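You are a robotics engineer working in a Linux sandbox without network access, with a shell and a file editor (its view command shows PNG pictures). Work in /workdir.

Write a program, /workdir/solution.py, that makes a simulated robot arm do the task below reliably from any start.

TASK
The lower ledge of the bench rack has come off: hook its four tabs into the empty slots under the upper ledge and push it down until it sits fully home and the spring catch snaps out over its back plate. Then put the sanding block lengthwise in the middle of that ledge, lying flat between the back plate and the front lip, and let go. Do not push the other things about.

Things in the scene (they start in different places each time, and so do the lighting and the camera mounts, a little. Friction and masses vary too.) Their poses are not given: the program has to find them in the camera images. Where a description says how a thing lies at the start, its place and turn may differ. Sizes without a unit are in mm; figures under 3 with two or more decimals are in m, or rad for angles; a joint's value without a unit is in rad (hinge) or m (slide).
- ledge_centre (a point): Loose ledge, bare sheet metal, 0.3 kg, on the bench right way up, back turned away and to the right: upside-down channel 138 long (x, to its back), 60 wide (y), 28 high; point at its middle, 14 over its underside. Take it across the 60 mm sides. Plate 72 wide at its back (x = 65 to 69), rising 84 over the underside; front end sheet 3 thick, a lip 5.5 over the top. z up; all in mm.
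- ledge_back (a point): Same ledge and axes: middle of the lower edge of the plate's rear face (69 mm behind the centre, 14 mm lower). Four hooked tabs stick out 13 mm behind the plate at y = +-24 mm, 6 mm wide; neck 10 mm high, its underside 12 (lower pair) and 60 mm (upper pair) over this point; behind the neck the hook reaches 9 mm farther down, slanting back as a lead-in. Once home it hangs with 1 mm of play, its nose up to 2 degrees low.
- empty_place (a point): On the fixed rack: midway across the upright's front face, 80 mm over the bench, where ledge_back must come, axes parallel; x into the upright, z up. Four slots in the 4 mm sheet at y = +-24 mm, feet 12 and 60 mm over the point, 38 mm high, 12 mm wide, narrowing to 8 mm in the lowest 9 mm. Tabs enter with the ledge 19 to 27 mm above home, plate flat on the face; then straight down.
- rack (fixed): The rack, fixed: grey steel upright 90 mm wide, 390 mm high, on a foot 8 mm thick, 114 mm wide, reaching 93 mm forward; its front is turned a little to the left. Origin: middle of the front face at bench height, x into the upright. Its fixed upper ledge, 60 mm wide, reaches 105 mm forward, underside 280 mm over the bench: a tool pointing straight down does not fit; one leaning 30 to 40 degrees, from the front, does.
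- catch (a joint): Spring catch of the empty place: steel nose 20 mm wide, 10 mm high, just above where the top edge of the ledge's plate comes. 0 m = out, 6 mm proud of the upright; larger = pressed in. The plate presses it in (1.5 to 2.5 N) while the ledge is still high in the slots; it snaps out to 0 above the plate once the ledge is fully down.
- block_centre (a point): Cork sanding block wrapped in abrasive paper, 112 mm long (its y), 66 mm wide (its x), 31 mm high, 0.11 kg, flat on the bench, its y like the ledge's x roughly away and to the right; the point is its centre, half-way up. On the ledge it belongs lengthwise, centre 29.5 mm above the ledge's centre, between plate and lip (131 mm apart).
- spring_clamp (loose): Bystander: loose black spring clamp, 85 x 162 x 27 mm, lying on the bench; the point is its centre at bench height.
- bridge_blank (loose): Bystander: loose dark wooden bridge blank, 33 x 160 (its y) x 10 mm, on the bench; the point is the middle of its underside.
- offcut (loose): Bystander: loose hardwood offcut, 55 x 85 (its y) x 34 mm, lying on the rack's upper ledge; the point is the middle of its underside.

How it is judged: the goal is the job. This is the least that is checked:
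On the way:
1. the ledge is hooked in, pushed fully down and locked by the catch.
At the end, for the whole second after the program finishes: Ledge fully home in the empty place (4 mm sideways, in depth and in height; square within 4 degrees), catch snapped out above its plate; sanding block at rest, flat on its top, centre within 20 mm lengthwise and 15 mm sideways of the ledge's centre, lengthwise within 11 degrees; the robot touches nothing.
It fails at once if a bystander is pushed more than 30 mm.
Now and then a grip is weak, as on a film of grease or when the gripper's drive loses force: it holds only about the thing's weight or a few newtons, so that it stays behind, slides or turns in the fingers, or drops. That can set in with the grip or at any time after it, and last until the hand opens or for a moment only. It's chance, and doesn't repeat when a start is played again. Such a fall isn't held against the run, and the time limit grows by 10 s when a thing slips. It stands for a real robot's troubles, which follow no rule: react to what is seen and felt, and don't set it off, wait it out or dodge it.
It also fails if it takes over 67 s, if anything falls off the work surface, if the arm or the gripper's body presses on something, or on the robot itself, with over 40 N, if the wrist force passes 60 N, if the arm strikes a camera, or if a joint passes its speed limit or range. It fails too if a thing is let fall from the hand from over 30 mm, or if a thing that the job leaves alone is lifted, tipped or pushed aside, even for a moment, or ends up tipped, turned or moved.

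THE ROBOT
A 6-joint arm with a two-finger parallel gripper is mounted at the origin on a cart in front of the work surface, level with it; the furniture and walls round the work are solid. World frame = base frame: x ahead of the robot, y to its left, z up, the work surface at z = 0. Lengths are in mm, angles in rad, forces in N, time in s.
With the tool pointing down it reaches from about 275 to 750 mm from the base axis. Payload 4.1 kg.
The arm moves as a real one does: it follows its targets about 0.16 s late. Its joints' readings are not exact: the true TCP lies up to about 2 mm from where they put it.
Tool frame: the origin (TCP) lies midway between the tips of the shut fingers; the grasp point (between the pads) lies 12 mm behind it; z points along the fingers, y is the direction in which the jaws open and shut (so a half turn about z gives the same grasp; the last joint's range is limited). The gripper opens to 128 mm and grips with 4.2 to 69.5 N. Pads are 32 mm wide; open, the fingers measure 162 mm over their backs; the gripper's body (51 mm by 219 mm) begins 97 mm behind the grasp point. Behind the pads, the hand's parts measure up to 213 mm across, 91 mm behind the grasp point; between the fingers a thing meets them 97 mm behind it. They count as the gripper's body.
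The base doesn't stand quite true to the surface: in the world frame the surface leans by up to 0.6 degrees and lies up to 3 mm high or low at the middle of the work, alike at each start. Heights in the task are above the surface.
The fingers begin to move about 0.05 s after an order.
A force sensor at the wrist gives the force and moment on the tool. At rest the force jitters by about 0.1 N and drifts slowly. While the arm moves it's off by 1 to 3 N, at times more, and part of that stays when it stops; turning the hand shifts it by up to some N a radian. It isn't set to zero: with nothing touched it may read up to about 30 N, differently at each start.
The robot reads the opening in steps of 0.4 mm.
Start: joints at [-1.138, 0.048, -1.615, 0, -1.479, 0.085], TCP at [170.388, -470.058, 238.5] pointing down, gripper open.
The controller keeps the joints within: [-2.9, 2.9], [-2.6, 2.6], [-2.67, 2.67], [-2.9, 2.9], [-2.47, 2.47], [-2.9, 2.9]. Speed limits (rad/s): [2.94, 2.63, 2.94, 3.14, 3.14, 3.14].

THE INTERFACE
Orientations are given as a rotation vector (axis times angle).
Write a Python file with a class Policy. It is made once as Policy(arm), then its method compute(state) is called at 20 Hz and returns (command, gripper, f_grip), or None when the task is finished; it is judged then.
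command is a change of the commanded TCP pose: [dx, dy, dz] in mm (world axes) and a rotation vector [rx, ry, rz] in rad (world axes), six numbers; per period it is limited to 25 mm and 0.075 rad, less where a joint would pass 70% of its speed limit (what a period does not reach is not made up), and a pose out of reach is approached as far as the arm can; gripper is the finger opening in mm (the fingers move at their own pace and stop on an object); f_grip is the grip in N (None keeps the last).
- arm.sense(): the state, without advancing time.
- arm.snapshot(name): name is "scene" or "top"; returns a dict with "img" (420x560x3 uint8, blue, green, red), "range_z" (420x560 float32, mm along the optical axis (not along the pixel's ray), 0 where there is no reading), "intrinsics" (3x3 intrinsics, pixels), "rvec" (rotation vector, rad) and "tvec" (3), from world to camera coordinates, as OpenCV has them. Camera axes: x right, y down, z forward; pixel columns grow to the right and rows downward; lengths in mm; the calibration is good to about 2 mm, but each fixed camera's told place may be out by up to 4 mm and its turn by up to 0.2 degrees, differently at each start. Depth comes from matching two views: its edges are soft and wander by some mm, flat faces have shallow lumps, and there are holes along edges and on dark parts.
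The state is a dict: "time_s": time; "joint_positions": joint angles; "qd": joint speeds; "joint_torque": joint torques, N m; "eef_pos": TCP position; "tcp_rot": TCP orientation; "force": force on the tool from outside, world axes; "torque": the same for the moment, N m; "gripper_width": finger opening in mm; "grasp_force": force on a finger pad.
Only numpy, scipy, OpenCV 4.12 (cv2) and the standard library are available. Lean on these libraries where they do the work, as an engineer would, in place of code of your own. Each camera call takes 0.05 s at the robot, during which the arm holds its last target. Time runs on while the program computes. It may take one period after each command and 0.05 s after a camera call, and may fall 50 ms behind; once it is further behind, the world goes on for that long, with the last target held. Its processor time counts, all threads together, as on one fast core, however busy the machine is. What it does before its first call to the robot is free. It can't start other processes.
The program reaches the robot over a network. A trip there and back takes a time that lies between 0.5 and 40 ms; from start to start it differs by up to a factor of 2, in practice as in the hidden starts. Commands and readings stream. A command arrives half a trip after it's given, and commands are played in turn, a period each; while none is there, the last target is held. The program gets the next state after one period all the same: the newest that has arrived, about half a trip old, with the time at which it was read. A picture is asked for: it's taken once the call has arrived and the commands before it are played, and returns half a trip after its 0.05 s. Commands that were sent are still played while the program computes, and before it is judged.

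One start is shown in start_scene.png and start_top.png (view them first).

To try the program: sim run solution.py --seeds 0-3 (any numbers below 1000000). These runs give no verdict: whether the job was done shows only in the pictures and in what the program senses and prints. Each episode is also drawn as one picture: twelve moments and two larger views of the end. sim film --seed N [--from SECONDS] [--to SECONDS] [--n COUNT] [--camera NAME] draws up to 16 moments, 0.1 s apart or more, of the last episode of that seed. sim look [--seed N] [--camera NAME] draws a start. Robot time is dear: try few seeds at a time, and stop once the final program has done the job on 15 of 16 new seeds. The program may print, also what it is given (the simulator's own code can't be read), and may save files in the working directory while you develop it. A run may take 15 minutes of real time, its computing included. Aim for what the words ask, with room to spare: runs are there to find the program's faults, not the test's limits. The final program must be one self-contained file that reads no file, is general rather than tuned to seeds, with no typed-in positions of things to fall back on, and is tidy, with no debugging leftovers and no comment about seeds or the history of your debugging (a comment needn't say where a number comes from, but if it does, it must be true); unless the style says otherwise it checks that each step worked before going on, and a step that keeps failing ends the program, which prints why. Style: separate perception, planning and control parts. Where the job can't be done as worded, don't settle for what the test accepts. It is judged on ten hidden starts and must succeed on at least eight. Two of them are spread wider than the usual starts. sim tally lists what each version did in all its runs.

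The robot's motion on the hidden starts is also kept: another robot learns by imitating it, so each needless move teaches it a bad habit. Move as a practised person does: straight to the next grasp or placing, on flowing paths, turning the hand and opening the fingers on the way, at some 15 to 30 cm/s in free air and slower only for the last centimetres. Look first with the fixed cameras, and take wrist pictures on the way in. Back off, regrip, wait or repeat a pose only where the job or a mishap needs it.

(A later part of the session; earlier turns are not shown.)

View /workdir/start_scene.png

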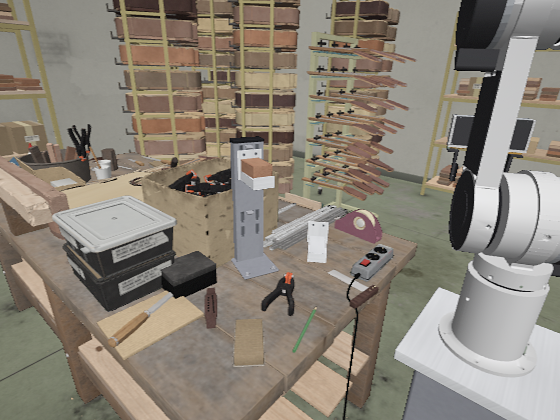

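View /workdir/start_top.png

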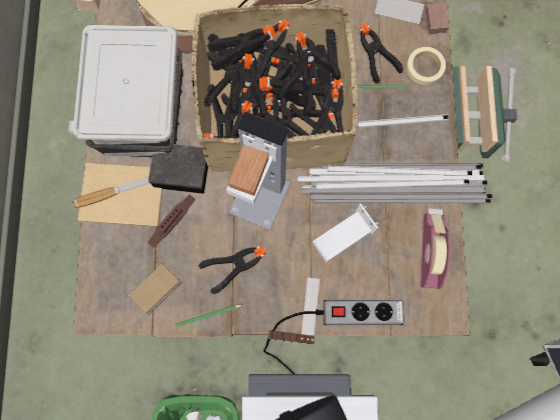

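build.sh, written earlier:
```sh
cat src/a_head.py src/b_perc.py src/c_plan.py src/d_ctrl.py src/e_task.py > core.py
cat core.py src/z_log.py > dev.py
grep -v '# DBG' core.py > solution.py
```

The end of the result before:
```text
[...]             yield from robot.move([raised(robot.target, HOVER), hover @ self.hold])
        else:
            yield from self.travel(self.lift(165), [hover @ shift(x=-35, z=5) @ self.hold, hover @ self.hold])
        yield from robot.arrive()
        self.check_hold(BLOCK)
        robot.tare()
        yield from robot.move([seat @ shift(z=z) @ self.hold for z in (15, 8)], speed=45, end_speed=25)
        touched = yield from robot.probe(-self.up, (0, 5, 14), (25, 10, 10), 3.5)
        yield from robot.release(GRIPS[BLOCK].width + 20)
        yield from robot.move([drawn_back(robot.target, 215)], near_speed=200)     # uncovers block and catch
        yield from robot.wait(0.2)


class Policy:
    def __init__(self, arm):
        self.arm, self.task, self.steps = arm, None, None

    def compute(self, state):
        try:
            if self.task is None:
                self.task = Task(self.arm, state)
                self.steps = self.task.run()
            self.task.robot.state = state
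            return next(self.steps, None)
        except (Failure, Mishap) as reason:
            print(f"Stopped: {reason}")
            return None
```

```bash
cd /workdir && cat build.sh && wc -l src/*.py solution.py && cat src/a_head.py src/b_perc.py
```

```bash
cd /workdir && cat src/c_plan.py src/d_ctrl.py
```

```bash
cd /workdir && cat src/e_task.py
```

```text
cat src/a_head.py src/b_perc.py src/c_plan.py src/d_ctrl.py src/e_task.py > core.py
cat core.py src/z_log.py > dev.py
grep -v '# DBG' core.py > solution.py
   183 src/a_head.py
   312 src/b_perc.py
   187 src/c_plan.py
   105 src/d_ctrl.py
   301 src/e_task.py
    29 src/faults.py
    19 src/x2.py
    75 src/x_exp.py
    26 src/z_log.py
  1077 solution.py
  2314 total
"""Hook the loose ledge into the bench rack, then lay the sanding block on it.

Parts: geometry (frames and part models), perception (pictures to poses), planning (poses to
paths), control (paths and guarded contact moves) and the task that strings them together.
Units are mm, rad, N and s. A pose is a 4x4 matrix in the world frame; a "hold" is the pose of
the tool in the frame of the part it carries.
"""
import itertools
from typing import NamedTuple

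import cv2
import numpy as np
from scipy.interpolate import BSpline
from scipy.spatial.transform import Rotation

cv2.setNumThreads(1)


class Failure(Exception):
    """The job cannot go on; the message says why."""


class Mishap(Exception):
    """A step went wrong in a way that another try may put right."""


class Blocked(Mishap):
    """A mishap that is not chance: if it comes a second time, the job ends."""


# ======================================================================================
# Geometry
# ======================================================================================

def pose(position=(0, 0, 0), rotvec=(0, 0, 0)):
    T = np.eye(4)
    T[:3, :3] = cv2.Rodrigues(np.array(rotvec, float).ravel())[0]
    T[:3, 3] = np.ravel(position)
    return T


def shift(x=0.0, y=0.0, z=0.0):
    return pose((x, y, z))


def inv(T):
    return np.linalg.inv(T)


def apply(T, points):
    return np.asarray(points) @ T[:3, :3].T + T[:3, 3]


def rotvec_of(T):
    return Rotation.from_matrix(T[:3, :3]).as_rotvec()


def offset(frame, T):
    """Position and rotation vector of T, seen from frame."""
    local = inv(frame) @ T
    return local[:3, 3], rotvec_of(local)


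def moved(T, vector):
    """T displaced by a world vector."""
    return shift(*vector) @ T


def raised(T, height):
    return moved(T, (0, 0, height))


def pitched(T, pivot, angle):
    """T turned about its y axis through a pivot; a negative angle lowers a part's nose."""
    return T @ pose(pivot, (0, angle, 0)) @ shift(*-np.array(pivot))


def slip(before, after, pivot):
    """How far (mm) and by how much (degrees) a part has moved between the pads at the pivot."""
    position, rotvec = offset(before @ shift(*pivot), after @ shift(*pivot))
    return np.hypot(position[0], position[2]), np.degrees(abs(rotvec[1]))


def grid(xs, ys, zs):
    return np.array(list(itertools.product(xs, ys, zs)), float)


def mirrored(edges):
    """The edges and their mirror images in the plane y = 0."""
    return edges + [np.array(edge) * (1, -1, 1) for edge in edges]


class Shape:
    """A part as boxes, sampled on its faces (for depth) and on its edges (for colour).

    A mark (two ends) shows from anywhere; a corner (two ends) is used only where it forms the
    outline; a face is given by two opposite corners and its normal.
    """

    def __init__(self, name, boxes, marks, corners, faces):
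        self.name, self.boxes = name, np.array(boxes, float)
        self.vertices = np.vstack([grid(*box.T) for box in self.boxes])
        samples = []
        for index, (a, b) in enumerate(np.array(marks + corners, float)):
            length = np.linalg.norm(b - a)
            count = int(length / 5)
            samples += [(*(a + (b - a) * (k + 0.5) / count), *((b - a) / length), index < len(marks))
                        for k in range(count)]
        self.edge_points, self.edge_tangents, self.is_mark = np.hsplit(np.array(samples), (3, 6))
        samples = []
        for low, high, normal in faces:
            axes = [np.linspace(a, b, int((b - a) / 5) + 1) for a, b in zip(low, high)]
            samples += [(*point, *normal) for point in grid(*axes)]
        self.face_points, self.face_normals = np.hsplit(np.array(samples), 2)

    def crossings(self, points, eye):
        """Per point: does its line of sight meet a box in front of it, and does it anywhere?"""
        ray = (eye - points)[:, None, :] + 1e-9
        a = (self.boxes[:, 0] + 0.02 - points[:, None, :]) / ray
        b = (self.boxes[:, 1] - 0.02 - points[:, None, :]) / ray
        enter, leave = np.minimum(a, b).max(2), np.maximum(a, b).min(2)
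        return ((enter < leave) & (leave > 0)).any(1), (enter < leave).any(1)

    def visible_edges(self, eye):
        hidden, inside_outline = self.crossings(self.edge_points, eye)
        return np.where(self.is_mark[:, 0], ~hidden, ~inside_outline)

    def visible_faces(self, eye):
        sight = eye - self.face_points
        facing = np.sum(sight * self.face_normals, axis=1) / np.linalg.norm(sight, axis=1)
        return (facing > 0.25) & ~self.crossings(self.face_points, eye)[0]


# Ledge frame: middle of the lower edge of the plate's rear face, x to the back, z up.
LEDGE = Shape(
    "ledge",
    boxes=[[(-138, -30, 0), (-4, 30, 28)], [(-138, -30, 0), (-135, 30, 33.5)], [(-4, -36, 0), (0, 36, 84)]],
    marks=mirrored([[(-130, 30, 28), (-10, 30, 28)]]) + [[(-4, -26, 28), (-4, 26, 28)]],
    corners=mirrored([[(-138, 30, 3), (-138, 30, 31)]] + [[(x, 36, 34), (x, 36, 80)] for x in (-4, 0)])
    + [[(-138, -26, z), (-138, 26, z)] for z in (0, 33.5)] + [[(0, -32, 84), (0, 32, 84)]],
    faces=[((-122, -20, 28), (-18, 20, 28), (0, 0, 1)), ((-138, -20, 10), (-138, 20, 22), (-1, 0, 0)),
           ((-4, -25, 40), (-4, 25, 72), (-1, 0, 0))])

# Block frame: middle of the underside, x along its length, z up. The box leaves out the rounded rim.
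BLOCK = Shape(
    "block",
    boxes=[[(-55, -32, 0), (55, 32, 31)]],
    marks=[],
    corners=mirrored([[(-50, 32, z), (50, 32, z)] for z in (0, 31)])
    + [[(x, -28, z), (x, 28, z)] for x in (-55, 55) for z in (0, 31)],
    faces=[((-46, -23, 31), (46, 23, 31), (0, 0, 1))]
    + [((x, -22, 10), (x, 22, 21), (np.sign(x), 0, 0)) for x in (-55, 55)])

# Rack frame: middle of the upright's front face at bench height, x into the upright, z up.
RACK_FACE = [((0, -34, 22), (0, 34, 80), (-1, 0, 0)), ((0, -34, 190), (0, 34, 260), (-1, 0, 0))]
RACK = Shape(
    "rack",
    boxes=[[(-93, -57, 0), (30, 57, 8)], [(0, -45, 0), (30, 45, 390)], [(-105, -30, 280), (0, 30, 313.5)]],
    marks=mirrored([[(0, y, foot + 11), (0, y, foot + 36)] for y in (18, 30) for foot in (92, 140)]),
    corners=mirrored([[(0, 45, 40), (0, 45, 270)], [(-105, 30, 283), (-105, 30, 310)]]
                     + [[(-88, 57, z), (10, 57, z)] for z in (0, 8)])
    + [[(-93, -52, 0), (-93, 52, 0)], [(-105, -26, 280), (-105, 26, 280)]],
    faces=RACK_FACE + [((-105, -20, 290), (-105, 20, 303), (-1, 0, 0))])

# The slots alone give the rack's sideways place most exactly. Seen from the left, each dark opening
# runs from its left edge on the front of the 4 mm sheet to its right edge on the back.
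SLOTS = Shape(
    "slots",
    boxes=[[(4, -45, 0), (30, 45, 390)]],
    marks=[[(x, y, foot + 11), (x, y, foot + 36)]
           for x, y in ((0, 30), (4, 18), (0, -18), (4, -30)) for foot in (92, 140)],
    corners=[],
    faces=RACK_FACE)

HOME = shift(z=80)                          # the seated ledge, in the rack frame
FELT_OFFSET = shift(0, -0.4, -1.2)          # where the slots lie by touch, from where they are seen
SAG = pose(rotvec=(0, -0.022, 0))           # the let-go ledge hangs with its nose low
SEAT = shift(x=-69.5, z=28)                 # the placed block, in the ledge frame
ENTRY_RISE = 23.0                           # the tabs enter with the ledge this far above home
TAB_LENGTH = 13.0
HOOK_DROP = 9.0                             # below this rise the hooks are behind the sheet
CATCH_POINTS = [(-3, y, z) for y in (-6, -3, 0, 3, 6) for z in (171, 173, 175)]


# ======================================================================================
# Perception
# ======================================================================================

# How far a first guess may be out, in the part's frame: x, y, z and the turns about them.
ON_BENCH = (10, 10, 0.01, 1e-3, 1e-3, 0.1)
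ANY_WAY = (10, 10, 10, 0.1, 0.1, 0.1)
NO_TURN = (3, 3, 0.01, 1e-5, 1e-5, 1e-5)
IN_SLOTS = (2, 3, 8, 2e-3, 0.015, 2e-3)
HELD_FIRM = (5, 5, 5, 1e-3, 2e-3, 1e-3)
HELD_LOOSE = (15, 5, 15, 2e-3, 0.3, 2e-3)
NOT_FOUND = 1e3                             # the miss given to a model point with no match


class View:
    """One camera picture. The correction moves the camera from its told pose to a better one."""

    def __init__(self, shot, correction):
        self.image = shot["img"].astype(np.float32)
        self.depth = shot["range_z"]
        self.K = np.array(shot["intrinsics"], float)
        self.camera = correction @ inv(pose(shot["tvec"], shot["rvec"]))
        self.nearest = cv2.erode(np.where(self.depth > 0, self.depth, np.float32(1e5)), np.ones((3, 3)))

    def project(self, points):
        """Pixels and depths of world points."""
        local = apply(inv(self.camera), points)
        return (local @ self.K.T)[:, :2] / local[:, 2:], local[:, 2]

    def index(self, pixels):
        u, v = np.rint(pixels).astype(int).T
        return v.clip(0, self.depth.shape[0] - 1), u.clip(0, self.depth.shape[1] - 1)

    def lift(self, v, u):
        """World points measured at the given pixels."""
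        rays = np.column_stack([u, v, np.ones(len(u))]) @ np.linalg.inv(self.K).T
        return apply(self.camera, rays * self.depth[v, u][:, None])

    def cloud(self, step=1):
        """World points and colours of the pixels that have a depth."""
        v, u = np.nonzero(self.depth[::step, ::step])
        return self.lift(v * step, u * step), self.image[v * step, u * step]


def edge_terms(view, shape, T, reach):
    """Visible model edges against the colour steps within reach pixels: points, directions, misses."""
    points = apply(T, shape.edge_points)
    pixels, depth = view.project(points)
    along = view.project(points + shape.edge_tangents @ T[:3, :3].T)[0] - pixels
    scale = np.linalg.norm(along, axis=1)
    keep = (shape.visible_edges(apply(inv(T), view.camera[:3, 3])) & (scale * depth > 0.3 * view.K[0, 0])
            & (view.nearest[view.index(pixels)] > depth - 25))
    if not keep.any():
        return np.zeros((0, 3)), np.zeros((0, 3)), np.zeros(0)
    points, pixels, depth, along = points[keep], pixels[keep], depth[keep], along[keep] / scale[keep, None]
    across = along[:, ::-1] * (1, -1)
    steps = np.arange(-reach - 1, reach + 1.01, 0.25)
    grid = pixels[:, None] + steps[:, None] * across[:, None]
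    profile = np.mean([cv2.remap(view.image, (grid + slide * along[:, None]).astype(np.float32), None,
                                 cv2.INTER_CUBIC) for slide in (-1, 0, 1)], axis=0)
    contrast, steps = np.linalg.norm(profile[:, 4:] - profile[:, :-4], axis=2), steps[2:-2]
    inner = contrast[:, 1:-1]
    peaks = (inner >= contrast[:, :-2]) & (inner >= contrast[:, 2:]) & (inner > 8)
    merit = peaks * np.sqrt(inner) * np.exp(-0.5 * (steps[1:-1] / reach) ** 2)
    best = merit.argmax(1) + 1
    left, peak, right = (contrast[np.arange(len(points)), best + k] for k in (-1, 0, 1))
    found = steps[best] + 0.125 * (right - left) / np.maximum(2 * peak - left - right, 1e-6)
    slope = -np.sum(across * (pixels - view.K[:2, 2]), axis=1) / view.K[0, 0]
    directions = np.column_stack([across, slope]) @ view.camera[:3, :3].T
    return points, directions, np.where(peaks.any(1), found * depth / view.K[0, 0], NOT_FOUND)


def face_terms(view, shape, T, reach):
    """Visible model faces against the depths within reach mm: points, normals, misses."""
    keep = shape.visible_faces(apply(inv(T), view.camera[:3, 3]))
    points, normals = apply(T, shape.face_points[keep]), shape.face_normals[keep] @ T[:3, :3].T
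    pixels, depth = view.project(points)
    behind = view.depth[view.index(pixels)] - depth
    miss = np.sum((view.lift(*view.index(pixels)) - points) * normals, axis=1)
    keep = behind > -reach
    return points[keep], normals[keep], np.where(behind < reach, miss, NOT_FOUND)[keep]


def comparisons(views, shape, T, reach):
    """Edge and face terms of a posed model over all views; the misses are in units of their noise."""
    groups = []
    for terms, within, noise in ((edge_terms, reach, 1.0), (face_terms, 8 * reach, 3.0)):
        points, directions, miss = map(np.concatenate, zip(*(terms(view, shape, T, within) for view in views)))
        groups.append((points, directions / noise, miss / noise))
    return groups


class Fit(NamedTuple):
    pose: np.ndarray
    hits: np.ndarray                        # model points that match the pictures: on edges, on faces
    tests: np.ndarray                       # model points that are in view

    @property
    def score(self):
        return np.sum(2 * self.hits - self.tests)

    @property
    def good(self):
        return (self.hits > np.maximum((8, 30), self.tests * (0.4, 0.82))).all()


def fit(views, shape, guess, spread, reaches=(4, 4, 4, 3, 3, 2, 2, 1.5)):
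    """Refine a pose by robust Gauss-Newton steps on edges and depth, matching anew at each step."""
    T, prior = guess, np.diag(1 / np.square(spread))
    for reach in reaches:
        points, directions, miss = map(np.concatenate, zip(*comparisons(views, shape, T, reach)))
        points, directions = apply(inv(T), points), directions @ T[:3, :3]
        J = np.hstack([directions, np.cross(points, directions)])
        weight = 1 / (1 + (miss / (2 * reach)) ** 2) ** 2
        step = np.linalg.solve(prior + J.T @ (J * weight[:, None]),
                               J.T @ (miss * weight) - prior @ np.concatenate(offset(guess, T)))
        T = T @ pose(step[:3], step[3:])
    matches = [np.abs(miss) < 2 for *_, miss in comparisons(views, shape, T, 2)]
    return Fit(T, np.array([match.sum() for match in matches]), np.array([len(match) for match in matches]))


def best_fit(views, shape, guesses, spread):
    return max((fit(views, shape, guess, spread) for guess in guesses), key=lambda result: result.score)


def bench_plane(view):
    """Slopes and height of the bench within the arm's reach."""
    points = view.cloud(3)[0]
    points = points[(points[:, 0] > 250) & (np.hypot(*points[:, :2].T) < 800) & (np.abs(points[:, 2]) < 15)]
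    A, inliers = np.column_stack([points[:, :2], np.ones(len(points))]), slice(None)
    for band in (8, 5, 4, 4):
        plane = np.linalg.lstsq(A[inliers], points[inliers, 2], rcond=None)[0]
        inliers = np.abs(points[:, 2] - A @ plane) < band
    return plane


def plane_frame(plane):
    return pose((0, 0, plane[2]), (plane[1], -plane[0], 0))


def rough_rack(top, scene, bench):
    """The rack is the tallest thing on the bench, and its upper ledge shows where it faces."""
    points = apply(inv(bench), top.cloud(2)[0])
    points = points[(points[:, 0] > 400) & (np.hypot(*points[:, :2].T) < 900)]
    cap = points[np.abs(points[:, 2] - 392) < 12, :2]
    if len(cap) < 20:
        raise Failure("the rack is not in view")
    cap = np.median(cap, axis=0)
    near = np.linalg.norm(points[:, :2] - cap, axis=1) < 130
    inward = cap - points[near & (np.abs(points[:, 2] - 328) < 28), :2].mean(0)
    T = bench @ pose((*cap, 0), (0, 0, np.arctan2(inward[1], inward[0]))) @ shift(x=-16)
    points = scene.cloud()[0]
    points = points[np.hypot(*(points[:, :2] - T[:2, 3]).T) < 160]
    for band in (14, 6, 6):
        x, y, z = apply(inv(T), points).T
        nose = (np.abs(x + 105) < band) & (np.abs(y) < 60) & (np.abs(z - 296) < 10)
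        face = (np.abs(x) < band) & (np.abs(y) < 28) & (np.abs(z - 170) < 80)
        if nose.sum() < 20 or face.sum() < 100:
            raise Failure("the rack's front is not in view")
        slope, depth = np.polyfit(y[face], x[face], 1)
        middle = np.percentile(y[nose], (10, 90)).mean() - 105 * slope
        T = T @ pose((depth, middle, 0), (0, 0, -np.arctan(slope)))
    return T


class BenchMap:
    """Height and colour of the bench within reach, on a grid seen from straight above."""
    CELL, CORNER, SIZE = 4.0, np.array([240.0, -520.0]), (130, 280)

    def __init__(self, top, bench):
        self.bench = bench
        points, colours = top.cloud()
        points = apply(inv(bench), points)
        cells = np.rint((points[:, :2] - self.CORNER) / self.CELL).astype(int)
        keep = ((cells >= 0) & (cells < self.SIZE)).all(1) & (np.abs(points[:, 2] - 55) < 75)
        points, colours, index = points[keep], colours[keep], np.ravel_multi_index(cells[keep].T, self.SIZE)
        count = np.maximum(np.bincount(index, minlength=np.prod(self.SIZE)), 1)
        warmth = (colours[:, 2] - colours[:, 0]) / (colours.max(1) + 1)
        self.height, self.warmth, self.brightness = (
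            (np.bincount(index, values, len(count)) / count).reshape(self.SIZE).astype(np.float32)
            for values in (points[:, 2], warmth, colours.mean(1)))

    def heights_at(self, points):
        cells = (apply(inv(self.bench), points)[:, 1::-1] - self.CORNER[::-1]) / self.CELL
        return cv2.remap(cv2.medianBlur(self.height, 3), cells[None].astype(np.float32), None,
                         cv2.INTER_LINEAR)[0]

    def erase(self, shape, T):
        """Take a part off the map, leaving what stands around it."""
        box = grid(*zip(shape.vertices.min(0) - 6, shape.vertices.max(0) + (6, 6, 0)))
        cells = (apply(inv(self.bench) @ T, box)[:, 1::-1] - self.CORNER[::-1]) / self.CELL
        cv2.fillConvexPoly(self.height, cv2.convexHull(np.rint(cells).astype(np.int32)), 0)

    def best_rectangle(self, likeness, length, width):
        """Pose of the rectangle that is most alike inside and least alike around it."""
        half = int(length / 2 / self.CELL) + 6
        x, y = np.mgrid[-half:half + 1, -half:half + 1] * self.CELL
        candidates = []
        for yaw in np.radians(np.arange(-120, 60, 6)):
            out = np.maximum(np.abs(x * np.cos(yaw) + y * np.sin(yaw)) - length / 2,
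                             np.abs(y * np.cos(yaw) - x * np.sin(yaw)) - width / 2)
            inside, ring = out < 0, (out > 0) & (out < 12)
            kernel = (inside / inside.sum() - ring / ring.sum()).astype(np.float32)
            _, score, _, cell = cv2.minMaxLoc(cv2.filter2D(likeness.astype(np.float32), -1, kernel))
            candidates.append((score, cell[::-1], yaw))
        _, cell, yaw = max(candidates)
        return self.bench @ pose((*(self.CORNER + np.array(cell) * self.CELL), 0), (0, 0, yaw))

    def guesses(self, shape, tallest, clutter=0.0):
        """Rough poses of the bright grey ledge (either way round) or of the tan block, over any clutter."""
        raised_up = (self.height > np.maximum(20, clutter + 8)) & (self.height < tallest)
        if shape is BLOCK:
            return [self.best_rectangle(raised_up & (self.warmth > 0.17) & (self.brightness > 60), 112, 66)]
        middle = self.best_rectangle(raised_up & (self.warmth < 0.17) & (self.brightness > 110), 134, 60)
        return [middle @ pose(rotvec=(0, 0, turn)) @ shift(x=71) for turn in (0, np.pi)]


class Vision:
    """Surveys the bench, brings the two cameras into agreement, and follows the parts after that."""
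    CAMERAS = ("top", "scene")

    def __init__(self, arm):
        self.arm = arm
        shots = [arm.snapshot(name) for name in self.CAMERAS]
        planes = [bench_plane(View(shot, np.eye(4))) for shot in shots]
        self.bench = plane_frame(np.mean(planes, axis=0))
        self.corrections = [self.bench @ inv(plane_frame(plane)) for plane in planes]
        views = self.views_of(shots)
        self.map = BenchMap(views[0], self.bench)

        ledge = best_fit(views, LEDGE, self.map.guesses(LEDGE, 41), ON_BENCH).pose
        from_top, from_scene = (fit([view], LEDGE, ledge, ON_BENCH).pose @ SEAT for view in views)
        half_gap = (from_scene - from_top)[:3, 3] / 2
        self.corrections = [moved(self.corrections[0], half_gap), moved(self.corrections[1], -half_gap)]
        views = self.views_of(shots)
        self.map = BenchMap(views[0], self.bench)

        rack = rough_rack(*views, self.bench)
        rack = best_fit(views[1:], RACK, [rack @ shift(y=y) for y in (0, -6, 6)], ON_BENCH).pose
        results = {LEDGE: fit(views, LEDGE, ledge, ON_BENCH),
                   BLOCK: best_fit(views, BLOCK, self.map.guesses(BLOCK, 42), ON_BENCH),
                   RACK: fit(views, RACK, rack, ON_BENCH, reaches=(2, 1.5, 1.5))}
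        min((r.hits / r.tests - (0.55, 0.88)).min() for r in results.values()) < 0 and print({s.name: r[1:] for s, r in results.items()})  # DBG
        for shape, result in results.items():
            if not result.good:
                raise Failure(f"the {shape.name} cannot be made out")
        self.rack = fit(views[1:], SLOTS, results.pop(RACK).pose, NO_TURN, reaches=(2, 2, 1.5, 1.5)).pose
        self.start_poses = {shape: result.pose for shape, result in results.items()}
        self.catch_out_brightness = self.catch_brightness(views[1])

    def views_of(self, shots):
        return [View(shot, correction) for shot, correction in zip(shots, self.corrections)]

    def look(self):
        return self.views_of([self.arm.snapshot(name) for name in self.CAMERAS])

    def catch_brightness(self, scene):
        """Brightness of the catch's nose, which shines while it is out; None if it is hidden."""
        pixels, depth = scene.project(apply(self.rack, CATCH_POINTS))
        if (scene.nearest[scene.index(pixels)] < depth - 25).any():
            return None
        return scene.image[scene.index(pixels)].mean()

    def catch_seen_in(self, views):
        brightness = self.catch_brightness(views[1])
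        print('catch', brightness, self.catch_out_brightness)  # DBG
        return brightness is not None and brightness < 0.8 * self.catch_out_brightness

    def in_fingers(self, views, shape, expected, pivot):
        """Pose of a held part, which may have slid or turned about the pivot; or None."""
        result = fit(views, shape, expected, HELD_LOOSE)
        if not result.good:
            guesses = [raised(pitched(expected, pivot, angle), drop) for drop in (0, -12)
                       for angle in np.radians((0, -15, 15, -30, 30, -50, 50, -75, 75, -100, 100))]
            result = best_fit(views, shape, guesses, HELD_LOOSE)
        print('locate', shape.name, result.hits, result.tests, *np.round(offset(expected, result.pose), 3))  # DBG
        if not result.good:
            return None
        slide, turn = slip(expected, result.pose, pivot)
        # The scene camera has the last word, as it is the one that placed the slots.
        return fit(views[1:], shape, expected if slide < 6 and turn < 2 else result.pose, HELD_FIRM).pose

    def on_rack(self, views, shape, goal):
        """Pose of a part at or near its place on the rack; or None."""
        def plausible(result):
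            return result.good and offset(goal, result.pose)[0][2] > -7

        result = fit(views, shape, goal, IN_SLOTS if shape is LEDGE else ANY_WAY)
        if not plausible(result) and shape is LEDGE:            # it may hang by its lower tabs alone
            guesses = [pitched(goal, (0, 0, 12), angle) for angle in np.radians((-22, -36))]
            result = best_fit(views, shape, guesses, ANY_WAY)
        elif not plausible(result):
            guesses = [goal @ pose((x, 0, 3), (0, 0, yaw)) for x in (0, -20) for yaw in (-0.25, 0, 0.25)]
            result = best_fit(views, shape, guesses, ANY_WAY)
        print('onrack', shape.name, result.hits, result.tests, offset(goal, result.pose)[0].round(1), np.degrees(offset(goal, result.pose)[1]).round(1))  # DBG
        return result.pose if plausible(result) else None

    def on_bench(self, views, shape, last_seen):
        """Pose of a part lying right way up, perhaps askew, on the bench; or None."""
        def plausible(result):
            local = inv(self.bench) @ result.pose
            return result.good and local[2, 2] > 0.9 and -6 < apply(local, shape.vertices)[:, 2].min() < 30

        result = fit(views, shape, last_seen, ANY_WAY)
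        if not plausible(result):
            clutter = cv2.dilate(self.map.height, np.ones((3, 3)))
            guesses = BenchMap(views[0], self.bench).guesses(shape, 65, clutter)
            result = best_fit(views, shape, [raised(T, rise) for T in guesses for rise in (0, 12)], ANY_WAY)
        print('search', shape.name, result.hits, result.tests, *np.round(offset(self.bench, result.pose), 3))  # DBG
        return result.pose if plausible(result) else None
```

```text

# ======================================================================================
# Planning
# ======================================================================================

PERIOD = 0.05
LEAN = np.radians(38)                       # lets the hand reach under the upper ledge
MAX_LEAN = np.radians(52)
PAD_BACK = 12.0                             # from the TCP back to the grasp point
FINGER_THICKNESS = 17.0
FINGER_DIP = PAD_BACK * np.cos(LEAN) + 16 * np.sin(LEAN)     # lowest corner under the grasp point
GRASP_HEIGHT = FINGER_DIP + 5.5
STANDOFF = 32.0                             # plate to upright while the held ledge is measured
HOVER = 24.0                                # block over its seat while it is measured
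MM_PER_RAD = 230.0                          # weighs turning against travel
NO_LOAD = np.zeros((0, 3))


class Grip(NamedTuple):
    width: float
    force: float
    x: float                                # along the part, over its centre of mass
    slides: tuple                           # shifts along the part that may be needed to find room


GRIPS = {LEDGE: Grip(60.0, 60.0, -49.0, (0, -8, 8, -16, -30)),
         BLOCK: Grip(65.0, 22.0, 0.0, (0, -10, 10, -20, -30, -42))}
LIGHT_GRIP = 12.0                           # still holds either part, but lets it yield to the bench


def leaning_hold(x, z, lean):
    """Hold with the grasp point at (x, 0, z), the jaws along y and the hand leaning to the front."""
    return pose((x, 0, z), (0, -lean, 0)) @ pose(rotvec=(np.pi, 0, 0)) @ shift(z=PAD_BACK)


def grasp_point(hold):
    return apply(hold, (0, 0, -PAD_BACK))


def lean_of(hold):
    return np.arctan2(hold[0, 2], -hold[2, 2])


def plan_grasp(shape, part, bench_map, router):
    """The hold and finger opening, nearest to the preferred ones, that clear the part's neighbours."""
    grip, options = GRIPS[shape], []
    nose_down = np.arcsin(part[2, 0])
    choices = sorted(itertools.product(grip.slides, (LEAN, MAX_LEAN), (0, 6), (12.0, 9.5, 7.0)),
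                     key=lambda c: abs(c[0]) / 8 + 10 * c[1] + c[2] / 3 - c[3] / 2.5)
    for slide, lean, rise, margin in choices:
        hold = leaning_hold(grip.x + slide, GRASP_HEIGHT + rise, min(lean, MAX_LEAN - nose_down))
        across = grip.width / 2 + margin + np.linspace(0, FINGER_THICKNESS + 3, 6)
        across = np.r_[across, -across]
        tips = apply(part @ hold, np.vstack([grid(np.linspace(-16, 16, 6), across, [0]),
                                             grid([-16], across, (-7, -14, -21))]))
        room = min(np.min(apply(inv(bench_map.bench), tips)[:, 2] - bench_map.heights_at(tips)) - 1,
                   router.gaps(np.array([drawn_back(part @ hold, d) for d in (0, 30)]))[:, 1:].min() - 8)
        options.append((room, hold, grip.width + 2 * margin))
        if room >= 0:
            break
    len(options) > 1 and print('grasp', shape.name, len(options), choices[len(options) - 1], np.round([o[0] for o in options], 1)[:6])  # DBG
    room, hold, opening = max(options, key=lambda option: option[0])
    if room < -5:
        raise Failure(f"there is no room for the fingers at the {shape.name}")
    return hold, opening


def plan_lift(rack, shape, tool, hold, level):
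    """Control poses that take a held part up to a level, first drawing it out from under the rack."""
    x, y, _ = apply(inv(rack) @ tool @ inv(hold), shape.vertices).T
    clear_x = -STANDOFF if shape is LEDGE else LEDGE.vertices[:, 0].min() - 14
    back = -rack[:3, 0] * max(x.max() - clear_x, 0) * (y.min() < 48 and y.max() > -48)
    rise = max(level - offset(rack, tool)[0][2], 15)
    if np.linalg.norm(back) < 3:
        return [raised(tool, 0.45 * rise), raised(tool, rise)]
    return [moved(raised(tool, min(up, rise)), share * back) for up, share in ((25, 0.4), (40, 1), (rise, 1))]


def from_above(tool, height=135.0):
    return [raised(tool, height), raised(tool, 55), tool]


def drawn_back(tool, distance):
    return tool @ shift(z=-distance)


def spline(controls, count):
    """Points of the B-spline over the control poses: position, and scaled turn from the first pose."""
    turns = [rotvec_of(T @ inv(controls[0])) for T in controls]
    nodes = np.column_stack([[T[:3, 3] for T in controls], MM_PER_RAD * np.array(turns)])
    degree = min(3, len(nodes) - 1)
    knots = np.r_[np.zeros(degree), np.linspace(0, 1, len(nodes) - degree + 1), np.ones(degree)]
    return BSpline(knots, nodes, degree)(np.linspace(0, 1, count))


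def poses_along(curve, first):
    first_turn = pose(rotvec=rotvec_of(first))
    return np.array([pose(point[:3], point[3:] / MM_PER_RAD) @ first_turn for point in curve])


def timed_path(controls, speed=270.0, near_speed=60.0, end_speed=0.0, acceleration=700.0):
    """One pose per period along the spline over the control poses, slowing towards its end."""
    curve = spline(controls, 200)
    chords = np.diff(curve, axis=0)
    ds = np.linalg.norm(chords, axis=1) + 1e-9
    bend = np.linalg.norm(np.diff(chords / ds[:, None], axis=0), axis=1) / ds[1:]
    s = np.r_[0, np.cumsum(ds)]
    limit = np.r_[0, np.minimum(speed, np.sqrt(1.5 * acceleration / (bend + 1e-9))), end_speed]
    limit = np.minimum(limit, near_speed + 5 * (s[-1] - s))
    v = np.sqrt(np.min(limit ** 2 + 2 * acceleration * np.abs(s[:, None] - s), axis=1))
    t = np.r_[0, np.cumsum(2 * ds / (v[1:] + v[:-1]))]
    ticks = np.linspace(0, t[-1], int(np.ceil(t[-1] / PERIOD)) + 1)[1:]
    return poses_along(np.column_stack([np.interp(ticks, t, column) for column in curve.T]), controls[0])


class Router:
    """Finds the straightest smooth trip that keeps clear of the rack and of the robot's own base."""
    HAND = np.vstack([grid((-16, 16), (-60, -40, 40, 60), np.linspace(-90, 0, 6)),
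                      grid((-26, 26), np.linspace(-110, 110, 9), np.linspace(-215, -103, 6)),
                      grid((-32, 32), (-32, 32), np.linspace(-350, -240, 5))])
    WRIST, SHOULDER = (0, 0, -399, 1), (0, 0, 318)
    MIN_WRIST_REACH = 335.0                 # from the shoulder; nearer, the elbow folds to its limit
    BASE_RADIUS = 190.0
    MARGIN = 30.0

    def __init__(self, rack):
        self.rack = rack
        self.boxes = np.array([*RACK.boxes, [(-105, -36, 280), (0, 36, 365)]])     # the foot comes first
        self.leeway = np.zeros(len(self.boxes))

    def add_hung_ledge(self):
        self.boxes = np.vstack([self.boxes, LEDGE.boxes + HOME[:3, 3]])
        self.leeway = np.r_[self.leeway, np.full(len(LEDGE.boxes), 15.0)]     # the work is right over it

    def gaps(self, tools, load=NO_LOAD):
        """Distance of the hand and its load from each box, for each tool pose."""
        local = inv(self.rack) @ tools
        points = np.vstack([self.HAND, load]) @ local[:, :3, :3].transpose(0, 2, 1) + local[:, None, :3, 3]
        points = points[:, :, None]
        outside = np.maximum(np.maximum(self.boxes[:, 0] - points, points - self.boxes[:, 1]), 0)
        return np.sqrt(np.square(outside).sum(3).min(1))

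    def shortfall(self, controls, load):
        """By how much the path falls short of its margins, which shrink towards its two ends."""
        tools = poses_along(spline(controls, 40), controls[0])
        hand = self.HAND @ tools[:, :2, :3].transpose(0, 2, 1) + tools[:, None, :2, 3]
        room = np.min([(self.gaps(tools, load) + self.leeway).min(1),
                       np.linalg.norm(hand, axis=2).min(1) - self.BASE_RADIUS,
                       np.linalg.norm((tools @ self.WRIST)[:, :3] - self.SHOULDER, axis=1)
                       - self.MIN_WRIST_REACH + self.MARGIN], axis=0)
        wanted = np.min([room[end] - 3 + 0.08 * np.linalg.norm(tools[:, :3, 3] - tools[end, :3, 3], axis=1)
                         for end in (0, -1)], axis=0)
        return np.max(np.minimum(wanted, self.MARGIN) - room)

    def route(self, start, leave, arrive, load=NO_LOAD):
        """The leaving and arriving control poses, with a bow between them if one is needed."""
        a, b = [start, *leave][-1], arrive[0]
        position, rotvec = offset(a, b)
        side = np.cross((0, 0, 1), (b - a)[:3, 3])
        side /= np.linalg.norm(side) + 1e-9
        side *= np.sign(-side @ self.rack[:3, 0]) or 1
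        bows = [(0, [])] + [(depth, [moved(a @ pose(share * position, share * rotvec), depth * direction)])
                            for depth in (30, 60, 90, 130, 180) for share in (0.5, 0.25, 0.75)
                            for direction in (side, -self.rack[:3, 0], -side)]
        tried = []
        for depth, bow in bows:
            controls = [*leave, *bow, *arrive]
            shortfall = self.shortfall([start, *controls], load)
            tried.append((shortfall + 0.02 * depth, controls))
            if shortfall < 2:
                break
        shortfall, controls = min(tried, key=lambda entry: entry[0])
        shortfall > 6 and print('route', len(tried), round(shortfall, 1))  # DBG
        return controls


def plan_set_down(shape, place, hold):
    """Bring a part, however it sits in the fingers, just over a place and as level as the wrist allows.

    Returns the tool pose and how much farther the fingers may go down to press the part flat.
    """
    pivot = grasp_point(hold)
    lean = lean_of(hold)
    tilted = pitched(np.eye(4), pivot, lean - np.clip(lean, np.radians(10), MAX_LEAN))
    height = max(pivot[2] - apply(tilted, shape.vertices)[:, 2].min(), GRASP_HEIGHT) + 6
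    return place @ shift(z=height - pivot[2]) @ tilted @ hold, height - GRASP_HEIGHT + 1


# ======================================================================================
# Control
# ======================================================================================

class Robot:
    """Arm and gripper. The motions are generators that yield one command per period."""
    BUMP_FORCE = 25.0
    LAG_PERIODS = 5                         # from a command to its effect in the readings

    def __init__(self, arm, state):
        self.arm, self.state = arm, state
        self.target = self.tool
        self.opening, self.grip_force = state["gripper_width"], None
        self.held = None
        self.tare()

    @property
    def tool(self):
        return pose(self.state["eef_pos"], self.state["tcp_rot"])

    @property
    def force(self):
        return self.state["force"] - self.zero

    @property
    def grip_is_firm(self):
        return self.state["grasp_force"] > 0.25 * self.grip_force

    def tare(self):
        self.zero = np.array(self.state["force"])

    def refresh(self):
        self.state = self.arm.sense()

    def step(self, target):
        command = np.r_[target[:3, 3] - self.target[:3, 3], rotvec_of(target @ inv(self.target))]
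        self.target = target
        yield command, self.opening, self.grip_force
        if self.held and self.state["gripper_width"] < GRIPS[self.held].width - 12:
            name, self.held = self.held.name, None
            raise Mishap(f"the {name} slipped out of the fingers")

    def wait(self, seconds):
        for _ in range(round(seconds / PERIOD)):
            yield from self.step(self.target)

    def move(self, controls, opening=None, **speeds):
        """Follow a smooth path from the present target; the fingers take their opening on the way."""
        path = timed_path([self.target, *controls], **speeds)
        for index, target in enumerate(path):
            if opening is not None and index >= len(path) // 2:
                self.opening = opening
            yield from self.step(target)
            if index > self.LAG_PERIODS + 1 and np.linalg.norm(self.force) > self.BUMP_FORCE:
                yield from self.step(self.tool)
                raise Mishap("the hand ran into something")

    def arrive(self):
        """Let the arm catch up, and make up any of the way that it has not followed."""
        goal = self.target
        for _ in range(3):
            for _ in range(14):
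                yield from self.step(goal)
                position, rotvec = offset(goal, self.tool)
                if np.linalg.norm(position) < 3.5 and np.linalg.norm(rotvec) < 0.015:
                    return
            self.target = self.tool
            yield from self.move([goal])
        raise Mishap("the arm cannot reach its goal")

    def probe(self, direction, marks, speeds, threshold):
        """Advance until the force against the motion passes the threshold; True if it did.

        The speed follows the distance gone, by (marks, speeds); the last mark ends the stroke.
        At a contact the target is drawn back to the surface, so that the force dies away.
        """
        start, gone, periods, tail = self.target, 0.0, 0, self.LAG_PERIODS
        while tail:
            gone = min(gone + PERIOD * np.interp(gone, marks, speeds), marks[-1])
            periods, tail = periods + 1, tail - (gone == marks[-1])
            yield from self.step(moved(start, gone * direction))
            if periods > 2 and -self.force @ direction > threshold:
                reached = (self.tool - start)[:3, 3] @ direction
                yield from self.step(moved(start, (reached - 0.4) * direction))
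                return True
        return False

    def grasp(self, shape):
        grip = GRIPS[shape]
        self.opening, self.grip_force = 0.0, grip.force
        for _ in range(14):
            yield from self.step(self.target)
            if self.grip_is_firm and abs(self.state["gripper_width"] - grip.width) < 3:
                self.held = shape
                return
        raise Mishap(f"the fingers did not get a firm grip on the {shape.name}'s sides")

    def release(self, opening):
        self.held, self.opening = None, opening
        for _ in range(20):
            yield from self.step(self.target)
            if self.state["gripper_width"] > opening - 8:
                break
```

```text

# ======================================================================================
# Task
# ======================================================================================

class Task:
    TRIES = 5
    SEATED_RISE = 2.0                       # a ledge measured higher than this over home is not down
    PAD_SAG = 0.007                         # the pads let the ledge's nose droop by about this much
    ENTRY_SEARCH = ((0, 0), (0, 3), (2.5, 0), (-2.5, 0), (0, -3))      # sideways and upward
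    SEAT_SEARCH = (0, -1.2, 1.2, -2.2, 2.2)                            # sideways
    SLIP_LIMITS = {LEDGE: (9, 5), BLOCK: (14, 8)}                      # mm, degrees; beyond, grip anew

    def __init__(self, arm, state):
        self.vision = Vision(arm)
        self.robot = Robot(arm, state)
        self.rack = self.vision.rack
        self.router = Router(self.rack)
        self.inward, self.up = self.rack[:3, 0], self.rack[:3, 2]
        self.home = self.rack @ HOME @ FELT_OFFSET
        self.goals = {LEDGE: self.home @ SAG, BLOCK: self.home @ SAG @ SEAT}
        self.hold = self.first_hold = None
        self.views = None

    def run(self):
        yield from self.deliver(LEDGE, self.hang_ledge, self.ledge_is_home)
        self.router.add_hung_ledge()
        yield from self.deliver(BLOCK, self.lay_block, self.block_lies_well)
        if self.vision.catch_seen_in(self.views):
            raise Failure("the catch has not snapped out over the plate")
        if leave := self.leave():
            yield from self.robot.move(leave)

    def deliver(self, shape, place, is_placed):
        """Pick a part, place it and look; for as long as it is not in its place, do so again."""
        part, blocked = self.vision.start_poses[shape], 0
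        self.vision.map.erase(shape, part)
        for _ in range(self.TRIES):
            try:
                yield from self.pick(shape, part)
                yield from place()
            except Mishap as mishap:
                self.report(mishap)
                yield from self.let_go(shape)
                blocked += isinstance(mishap, Blocked)
                if blocked == 2:
                    raise Failure(mishap) from None
            part = yield from self.find(shape, part)
            if is_placed(part):
                position, rotvec = offset(self.goals[shape], part)
                self.report(f"the {shape.name} is in its place, within {np.abs(position).max():.1f} mm "
                            f"and {np.degrees(np.abs(rotvec).max()):.1f} degrees")
                return
            self.report(f"the {shape.name} is not in its place")
        raise Failure(f"the {shape.name} is still not in its place after {self.TRIES} tries")

    def report(self, message):
        print(f"{self.robot.state['time_s']:.1f} s: {message}")

    # -- steps common to both parts ------------------------------------------------------

    def look(self):
        self.views = self.vision.look()
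        self.robot.refresh()
        return self.views

    def at_rack(self, tool):
        """Is this tool pose under the rack's ledges, where the hand must come and go aslant?"""
        x, y, _ = offset(self.rack, tool)[0]
        return x > -170 and abs(y) < 120

    def leave(self):
        """Control poses that take the empty hand clear of where it is."""
        tool = self.robot.target
        if self.at_rack(tool):
            return [drawn_back(tool, 35), drawn_back(tool, 80)]
        height = offset(self.rack, tool)[0][2]
        return [raised(tool, level - height) for level in (70, 140) if level > height + 10]

    def lift(self, level):
        return plan_lift(self.rack, self.robot.held, self.robot.target, self.hold, level)

    def travel(self, leave, arrive, opening=None, **speeds):
        robot, load = self.robot, NO_LOAD
        if robot.held:
            load = apply(inv(self.hold), np.vstack([robot.held.vertices, robot.held.edge_points[::4]]))
        yield from robot.move(self.router.route(robot.target, leave, arrive, load), opening, **speeds)

    def pick(self, shape, part):
        robot = self.robot
        hold, opening = plan_grasp(shape, part, self.vision.map, self.router)
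        tool = part @ hold
        position, rotvec = offset(part, robot.target @ inv(hold))
        if (np.abs(position) < (40, 5, 120)).all() and np.linalg.norm(rotvec[[0, 2]]) < 0.08:
            yield from robot.move([tool], opening)                    # the fingers are in line with it
        elif self.at_rack(tool):
            yield from self.travel(self.leave(), [drawn_back(tool, 100), drawn_back(tool, 45), tool], opening)
        else:
            yield from self.travel(self.leave(), from_above(tool), opening)
        yield from robot.arrive()
        robot.tare()
        yield from robot.grasp(shape)
        x, _, z = offset(part, robot.tool @ inv(hold))[0]
        self.hold = self.first_hold = shift(x, 0, z) @ hold
        if lean_of(hold) < LEAN - np.radians(5):
            raise Mishap(f"the {shape.name} lay too much aslant and has to be laid flat first")

    def measure_hold(self, shape):
        """Update the hold from the cameras."""
        views, tool = self.look(), self.robot.tool
        part = self.vision.in_fingers(views, shape, tool @ inv(self.hold), grasp_point(self.hold))
        if part is None:
            raise Mishap(f"the {shape.name} is not seen in the fingers")
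        print('hold', shape.name, np.round(offset(tool @ inv(self.hold), part)[0], 1))  # DBG
        self.hold = inv(part) @ tool

    def check_hold(self, shape):
        """Update the hold; a part that has slipped too far is a mishap."""
        self.measure_hold(shape)
        slide, turn = slip(inv(self.first_hold), inv(self.hold), grasp_point(self.first_hold))
        if np.any(np.greater((slide, turn), self.SLIP_LIMITS[shape])):
            raise Mishap(f"the {shape.name} slid {slide:.0f} mm and turned {turn:.0f} degrees in the fingers")

    def let_go(self, shape):
        """Open the hand; a part it still holds goes back to where it lay, unless it hangs in the slots."""
        robot = self.robot
        try:
            if robot.held is BLOCK or (robot.held is LEDGE and (yield from self.unhook())):
                tool, stroke = plan_set_down(shape, self.vision.start_poses[shape], self.hold)
                robot.grip_force = LIGHT_GRIP
                yield from self.travel(self.lift(112), from_above(tool, 100), near_speed=25, end_speed=15)
                yield from robot.probe(-self.up, (0, stroke / 2, stroke), (15, 30, 10), 12)
        except Mishap as mishap:
            self.report(mishap)
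        yield from robot.release(GRIPS[shape].width + 20)
        yield from robot.wait(0.25)

    def find(self, shape, last_seen):
        """Look for a let-go part on the rack, then on the bench, then again with the hand out of the way."""
        for hand_aside in (False, True):
            if hand_aside:
                yield from self.step_aside()
            views = self.look()
            part = self.vision.on_rack(views, shape, self.goals[shape])
            if part is None:
                part = self.vision.on_bench(views, shape, last_seen)
            if part is not None:
                return part
        raise Failure(f"the {shape.name} is not lying right way up anywhere in view")

    def step_aside(self):
        """Swing the hand to the right about the base, out of both cameras' way."""
        leave = self.leave()
        aside = pose(rotvec=(0, 0, -0.7)) @ [self.robot.target, *leave][-1]
        aside[:3, 3] = (*(aside[:2, 3] * 490 / np.hypot(*aside[:2, 3])), 190)
        yield from self.travel(leave, [aside], near_speed=200)
        yield from self.robot.wait(0.2)

    # -- the ledge -----------------------------------------------------------------------

    def ledge_is_home(self, ledge):
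        (depth, side, rise), rotvec = offset(self.home, ledge)
        return np.hypot(depth, side) < 5 and -4 < rise < self.SEATED_RISE and abs(rotvec[1]) < np.radians(4)

    def from_home(self):
        """Depth, side and rise of the held ledge relative to home."""
        return offset(self.home, self.robot.tool @ inv(self.hold))[0]

    def plate_depth(self, height):
        """Depth of the held ledge's plate at a height over its lower edge; zero on the upright."""
        return apply(inv(self.home) @ self.robot.tool @ inv(self.hold), (0, 0, height))[0]

    def is_in_slots(self):
        depth, side, rise = self.from_home()
        return depth > -TAB_LENGTH - 3 and abs(side) < 8 and rise > -10

    def is_hooked(self):
        """Are the held ledge's upper hooks behind the sheet, so that it can be let go?"""
        return self.is_in_slots() and self.plate_depth(55) > -6 and self.from_home()[2] < HOOK_DROP

    def tool_for(self, depth, side, rise):
        return self.home @ pose((depth, side, rise), (0, self.PAD_SAG, 0)) @ self.hold

    def hang_ledge(self):
        robot = self.robot
        if self.is_hooked():
            yield from self.lay_plate_flat(0)
        elif self.is_in_slots():
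            raise Mishap("the ledge hangs by its lower tabs alone")
        else:
            approach = [self.tool_for(-back, 0, ENTRY_RISE) for back in (STANDOFF + 35, STANDOFF)]
            yield from self.travel(self.lift(112), approach)
            yield from robot.arrive()
            self.check_hold(LEDGE)
            if not robot.grip_is_firm:
                raise Mishap("the grip on the ledge has gone weak")
            robot.tare()
            yield from self.enter_slots()
        yield from self.push_home()
        yield from robot.release(GRIPS[LEDGE].width + 20)

    def enter_slots(self):
        """Feed the tabs in until the plate lies on the upright; if they meet the sheet, try beside it."""
        robot, gap = self.robot, TAB_LENGTH + 3
        for side, extra in self.ENTRY_SEARCH:
            mouth = [self.tool_for(-back, side, ENTRY_RISE + extra) for back in (gap + 3, gap)]
            yield from robot.move(mouth, near_speed=15, end_speed=11)
            touched = yield from robot.probe(self.inward, (0, gap - 5, gap - 2, gap + 4), (11, 13, 8, 8), 6)
            print('enter', touched, self.from_home().round(1))  # DBG
            if touched and abs(self.from_home()[0]) < 2:
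                return
            self.check_hold(LEDGE)
            deepest = max(self.plate_depth(0), self.plate_depth(84))
            if deepest > -4.5:
                yield from self.lay_plate_flat(side, ENTRY_RISE + extra)
                return
            if touched and deepest > 4 - TAB_LENGTH:
                raise Blocked("the tabs enter the slots, but something behind them stops the ledge short")
            yield from robot.move([moved(robot.target, -(gap + 5 + self.from_home()[0]) * self.inward)])
            if not touched:
                raise Mishap("the ledge slid in the fingers as it met the rack")
        raise Blocked("the tabs do not go into the slots: something is in the way")

    def lay_plate_flat(self, side, rise=None):
        """With the tabs in the slots: ease the ledge up, level it and bring its plate onto the upright."""
        depth, _, present = self.from_home()
        tool = self.tool_for(min(depth, 0) - 0.5, side, present + 1 if rise is None else rise)
        yield from self.robot.move([tool], speed=15)
        if not (yield from self.robot.probe(self.inward, (0, 4.5 - min(depth, 0)), (7, 7), 7)):
            raise Mishap("the grip is too weak to press the plate onto the upright")

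    def push_home(self):
        """Push the ledge down to its stop; if it lands on the slots' narrowing, shift it and push again."""
        for attempt, side in enumerate(self.SEAT_SEARCH):
            if attempt:
                yield from self.lay_plate_flat(side)
            rise = max(self.from_home()[2], 0)
            stopped = yield from self.robot.probe(-self.up, (rise - 12, rise - 7, rise + 4), (24, 8, 7), 13)
            print('down', stopped, self.from_home().round(1), (self.robot.force @ self.rack[:3, :3]).round(1))  # DBG
            if stopped and self.from_home()[2] < self.SEATED_RISE:
                return
            self.check_hold(LEDGE)
            if self.is_hooked() and (not stopped or self.from_home()[2] < self.SEATED_RISE):
                return
            if not stopped:
                break
        raise Mishap("the ledge does not go down in the slots")

    def unhook(self):
        """Draw the held ledge's tabs out of the slots, unless it hangs by them; True if it is free."""
        if not self.is_in_slots():
            return True
        for _ in range(3):
            self.measure_hold(LEDGE)
            if self.is_hooked():
                return False
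            depth, _, rise = self.from_home()
            if rise > HOOK_DROP + 5:
                break
            yield from self.robot.probe(self.up, (0, ENTRY_RISE - 4 - rise), (14, 14), 12)
        marks = (0, 6, max(depth + STANDOFF, 7))
        return not (yield from self.robot.probe(-self.inward, marks, (12, 12, 30), 12))

    # -- the block -----------------------------------------------------------------------

    def block_lies_well(self, block):
        position, rotvec = offset(self.goals[BLOCK], block)
        return (np.abs(position) < (9, 9, 4)).all() and (np.degrees(np.abs(rotvec)) < (5, 4, 7)).all()

    def lay_block(self):
        robot, seat = self.robot, self.goals[BLOCK]
        hover = seat @ shift(x=-2, z=HOVER)
        if self.at_rack(robot.target) and offset(seat, robot.target)[0][2] > 0:
            yield from robot.move([raised(robot.target, HOVER), hover @ self.hold])
        else:
            yield from self.travel(self.lift(165), [hover @ shift(x=-35, z=5) @ self.hold, hover @ self.hold])
        yield from robot.arrive()
        self.check_hold(BLOCK)
        robot.tare()
        yield from robot.move([seat @ shift(z=z) @ self.hold for z in (15, 8)], speed=45, end_speed=25)
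        touched = yield from robot.probe(-self.up, (0, 5, 14), (25, 10, 10), 3.5)
        print('lay', touched, offset(seat, robot.tool @ inv(self.hold))[0].round(1))  # DBG
        yield from robot.release(GRIPS[BLOCK].width + 20)
        yield from robot.move([drawn_back(robot.target, 215)], near_speed=200)     # uncovers block and catch
        yield from robot.wait(0.2)


class Policy:
    def __init__(self, arm):
        self.arm, self.task, self.steps = arm, None, None

    def compute(self, state):
        try:
            if self.task is None:
                self.task = Task(self.arm, state)
                self.steps = self.task.run()
            self.task.robot.state = state
            return next(self.steps, None)
        except (Failure, Mishap) as reason:
            print(f"Stopped: {reason}")
            return None
```

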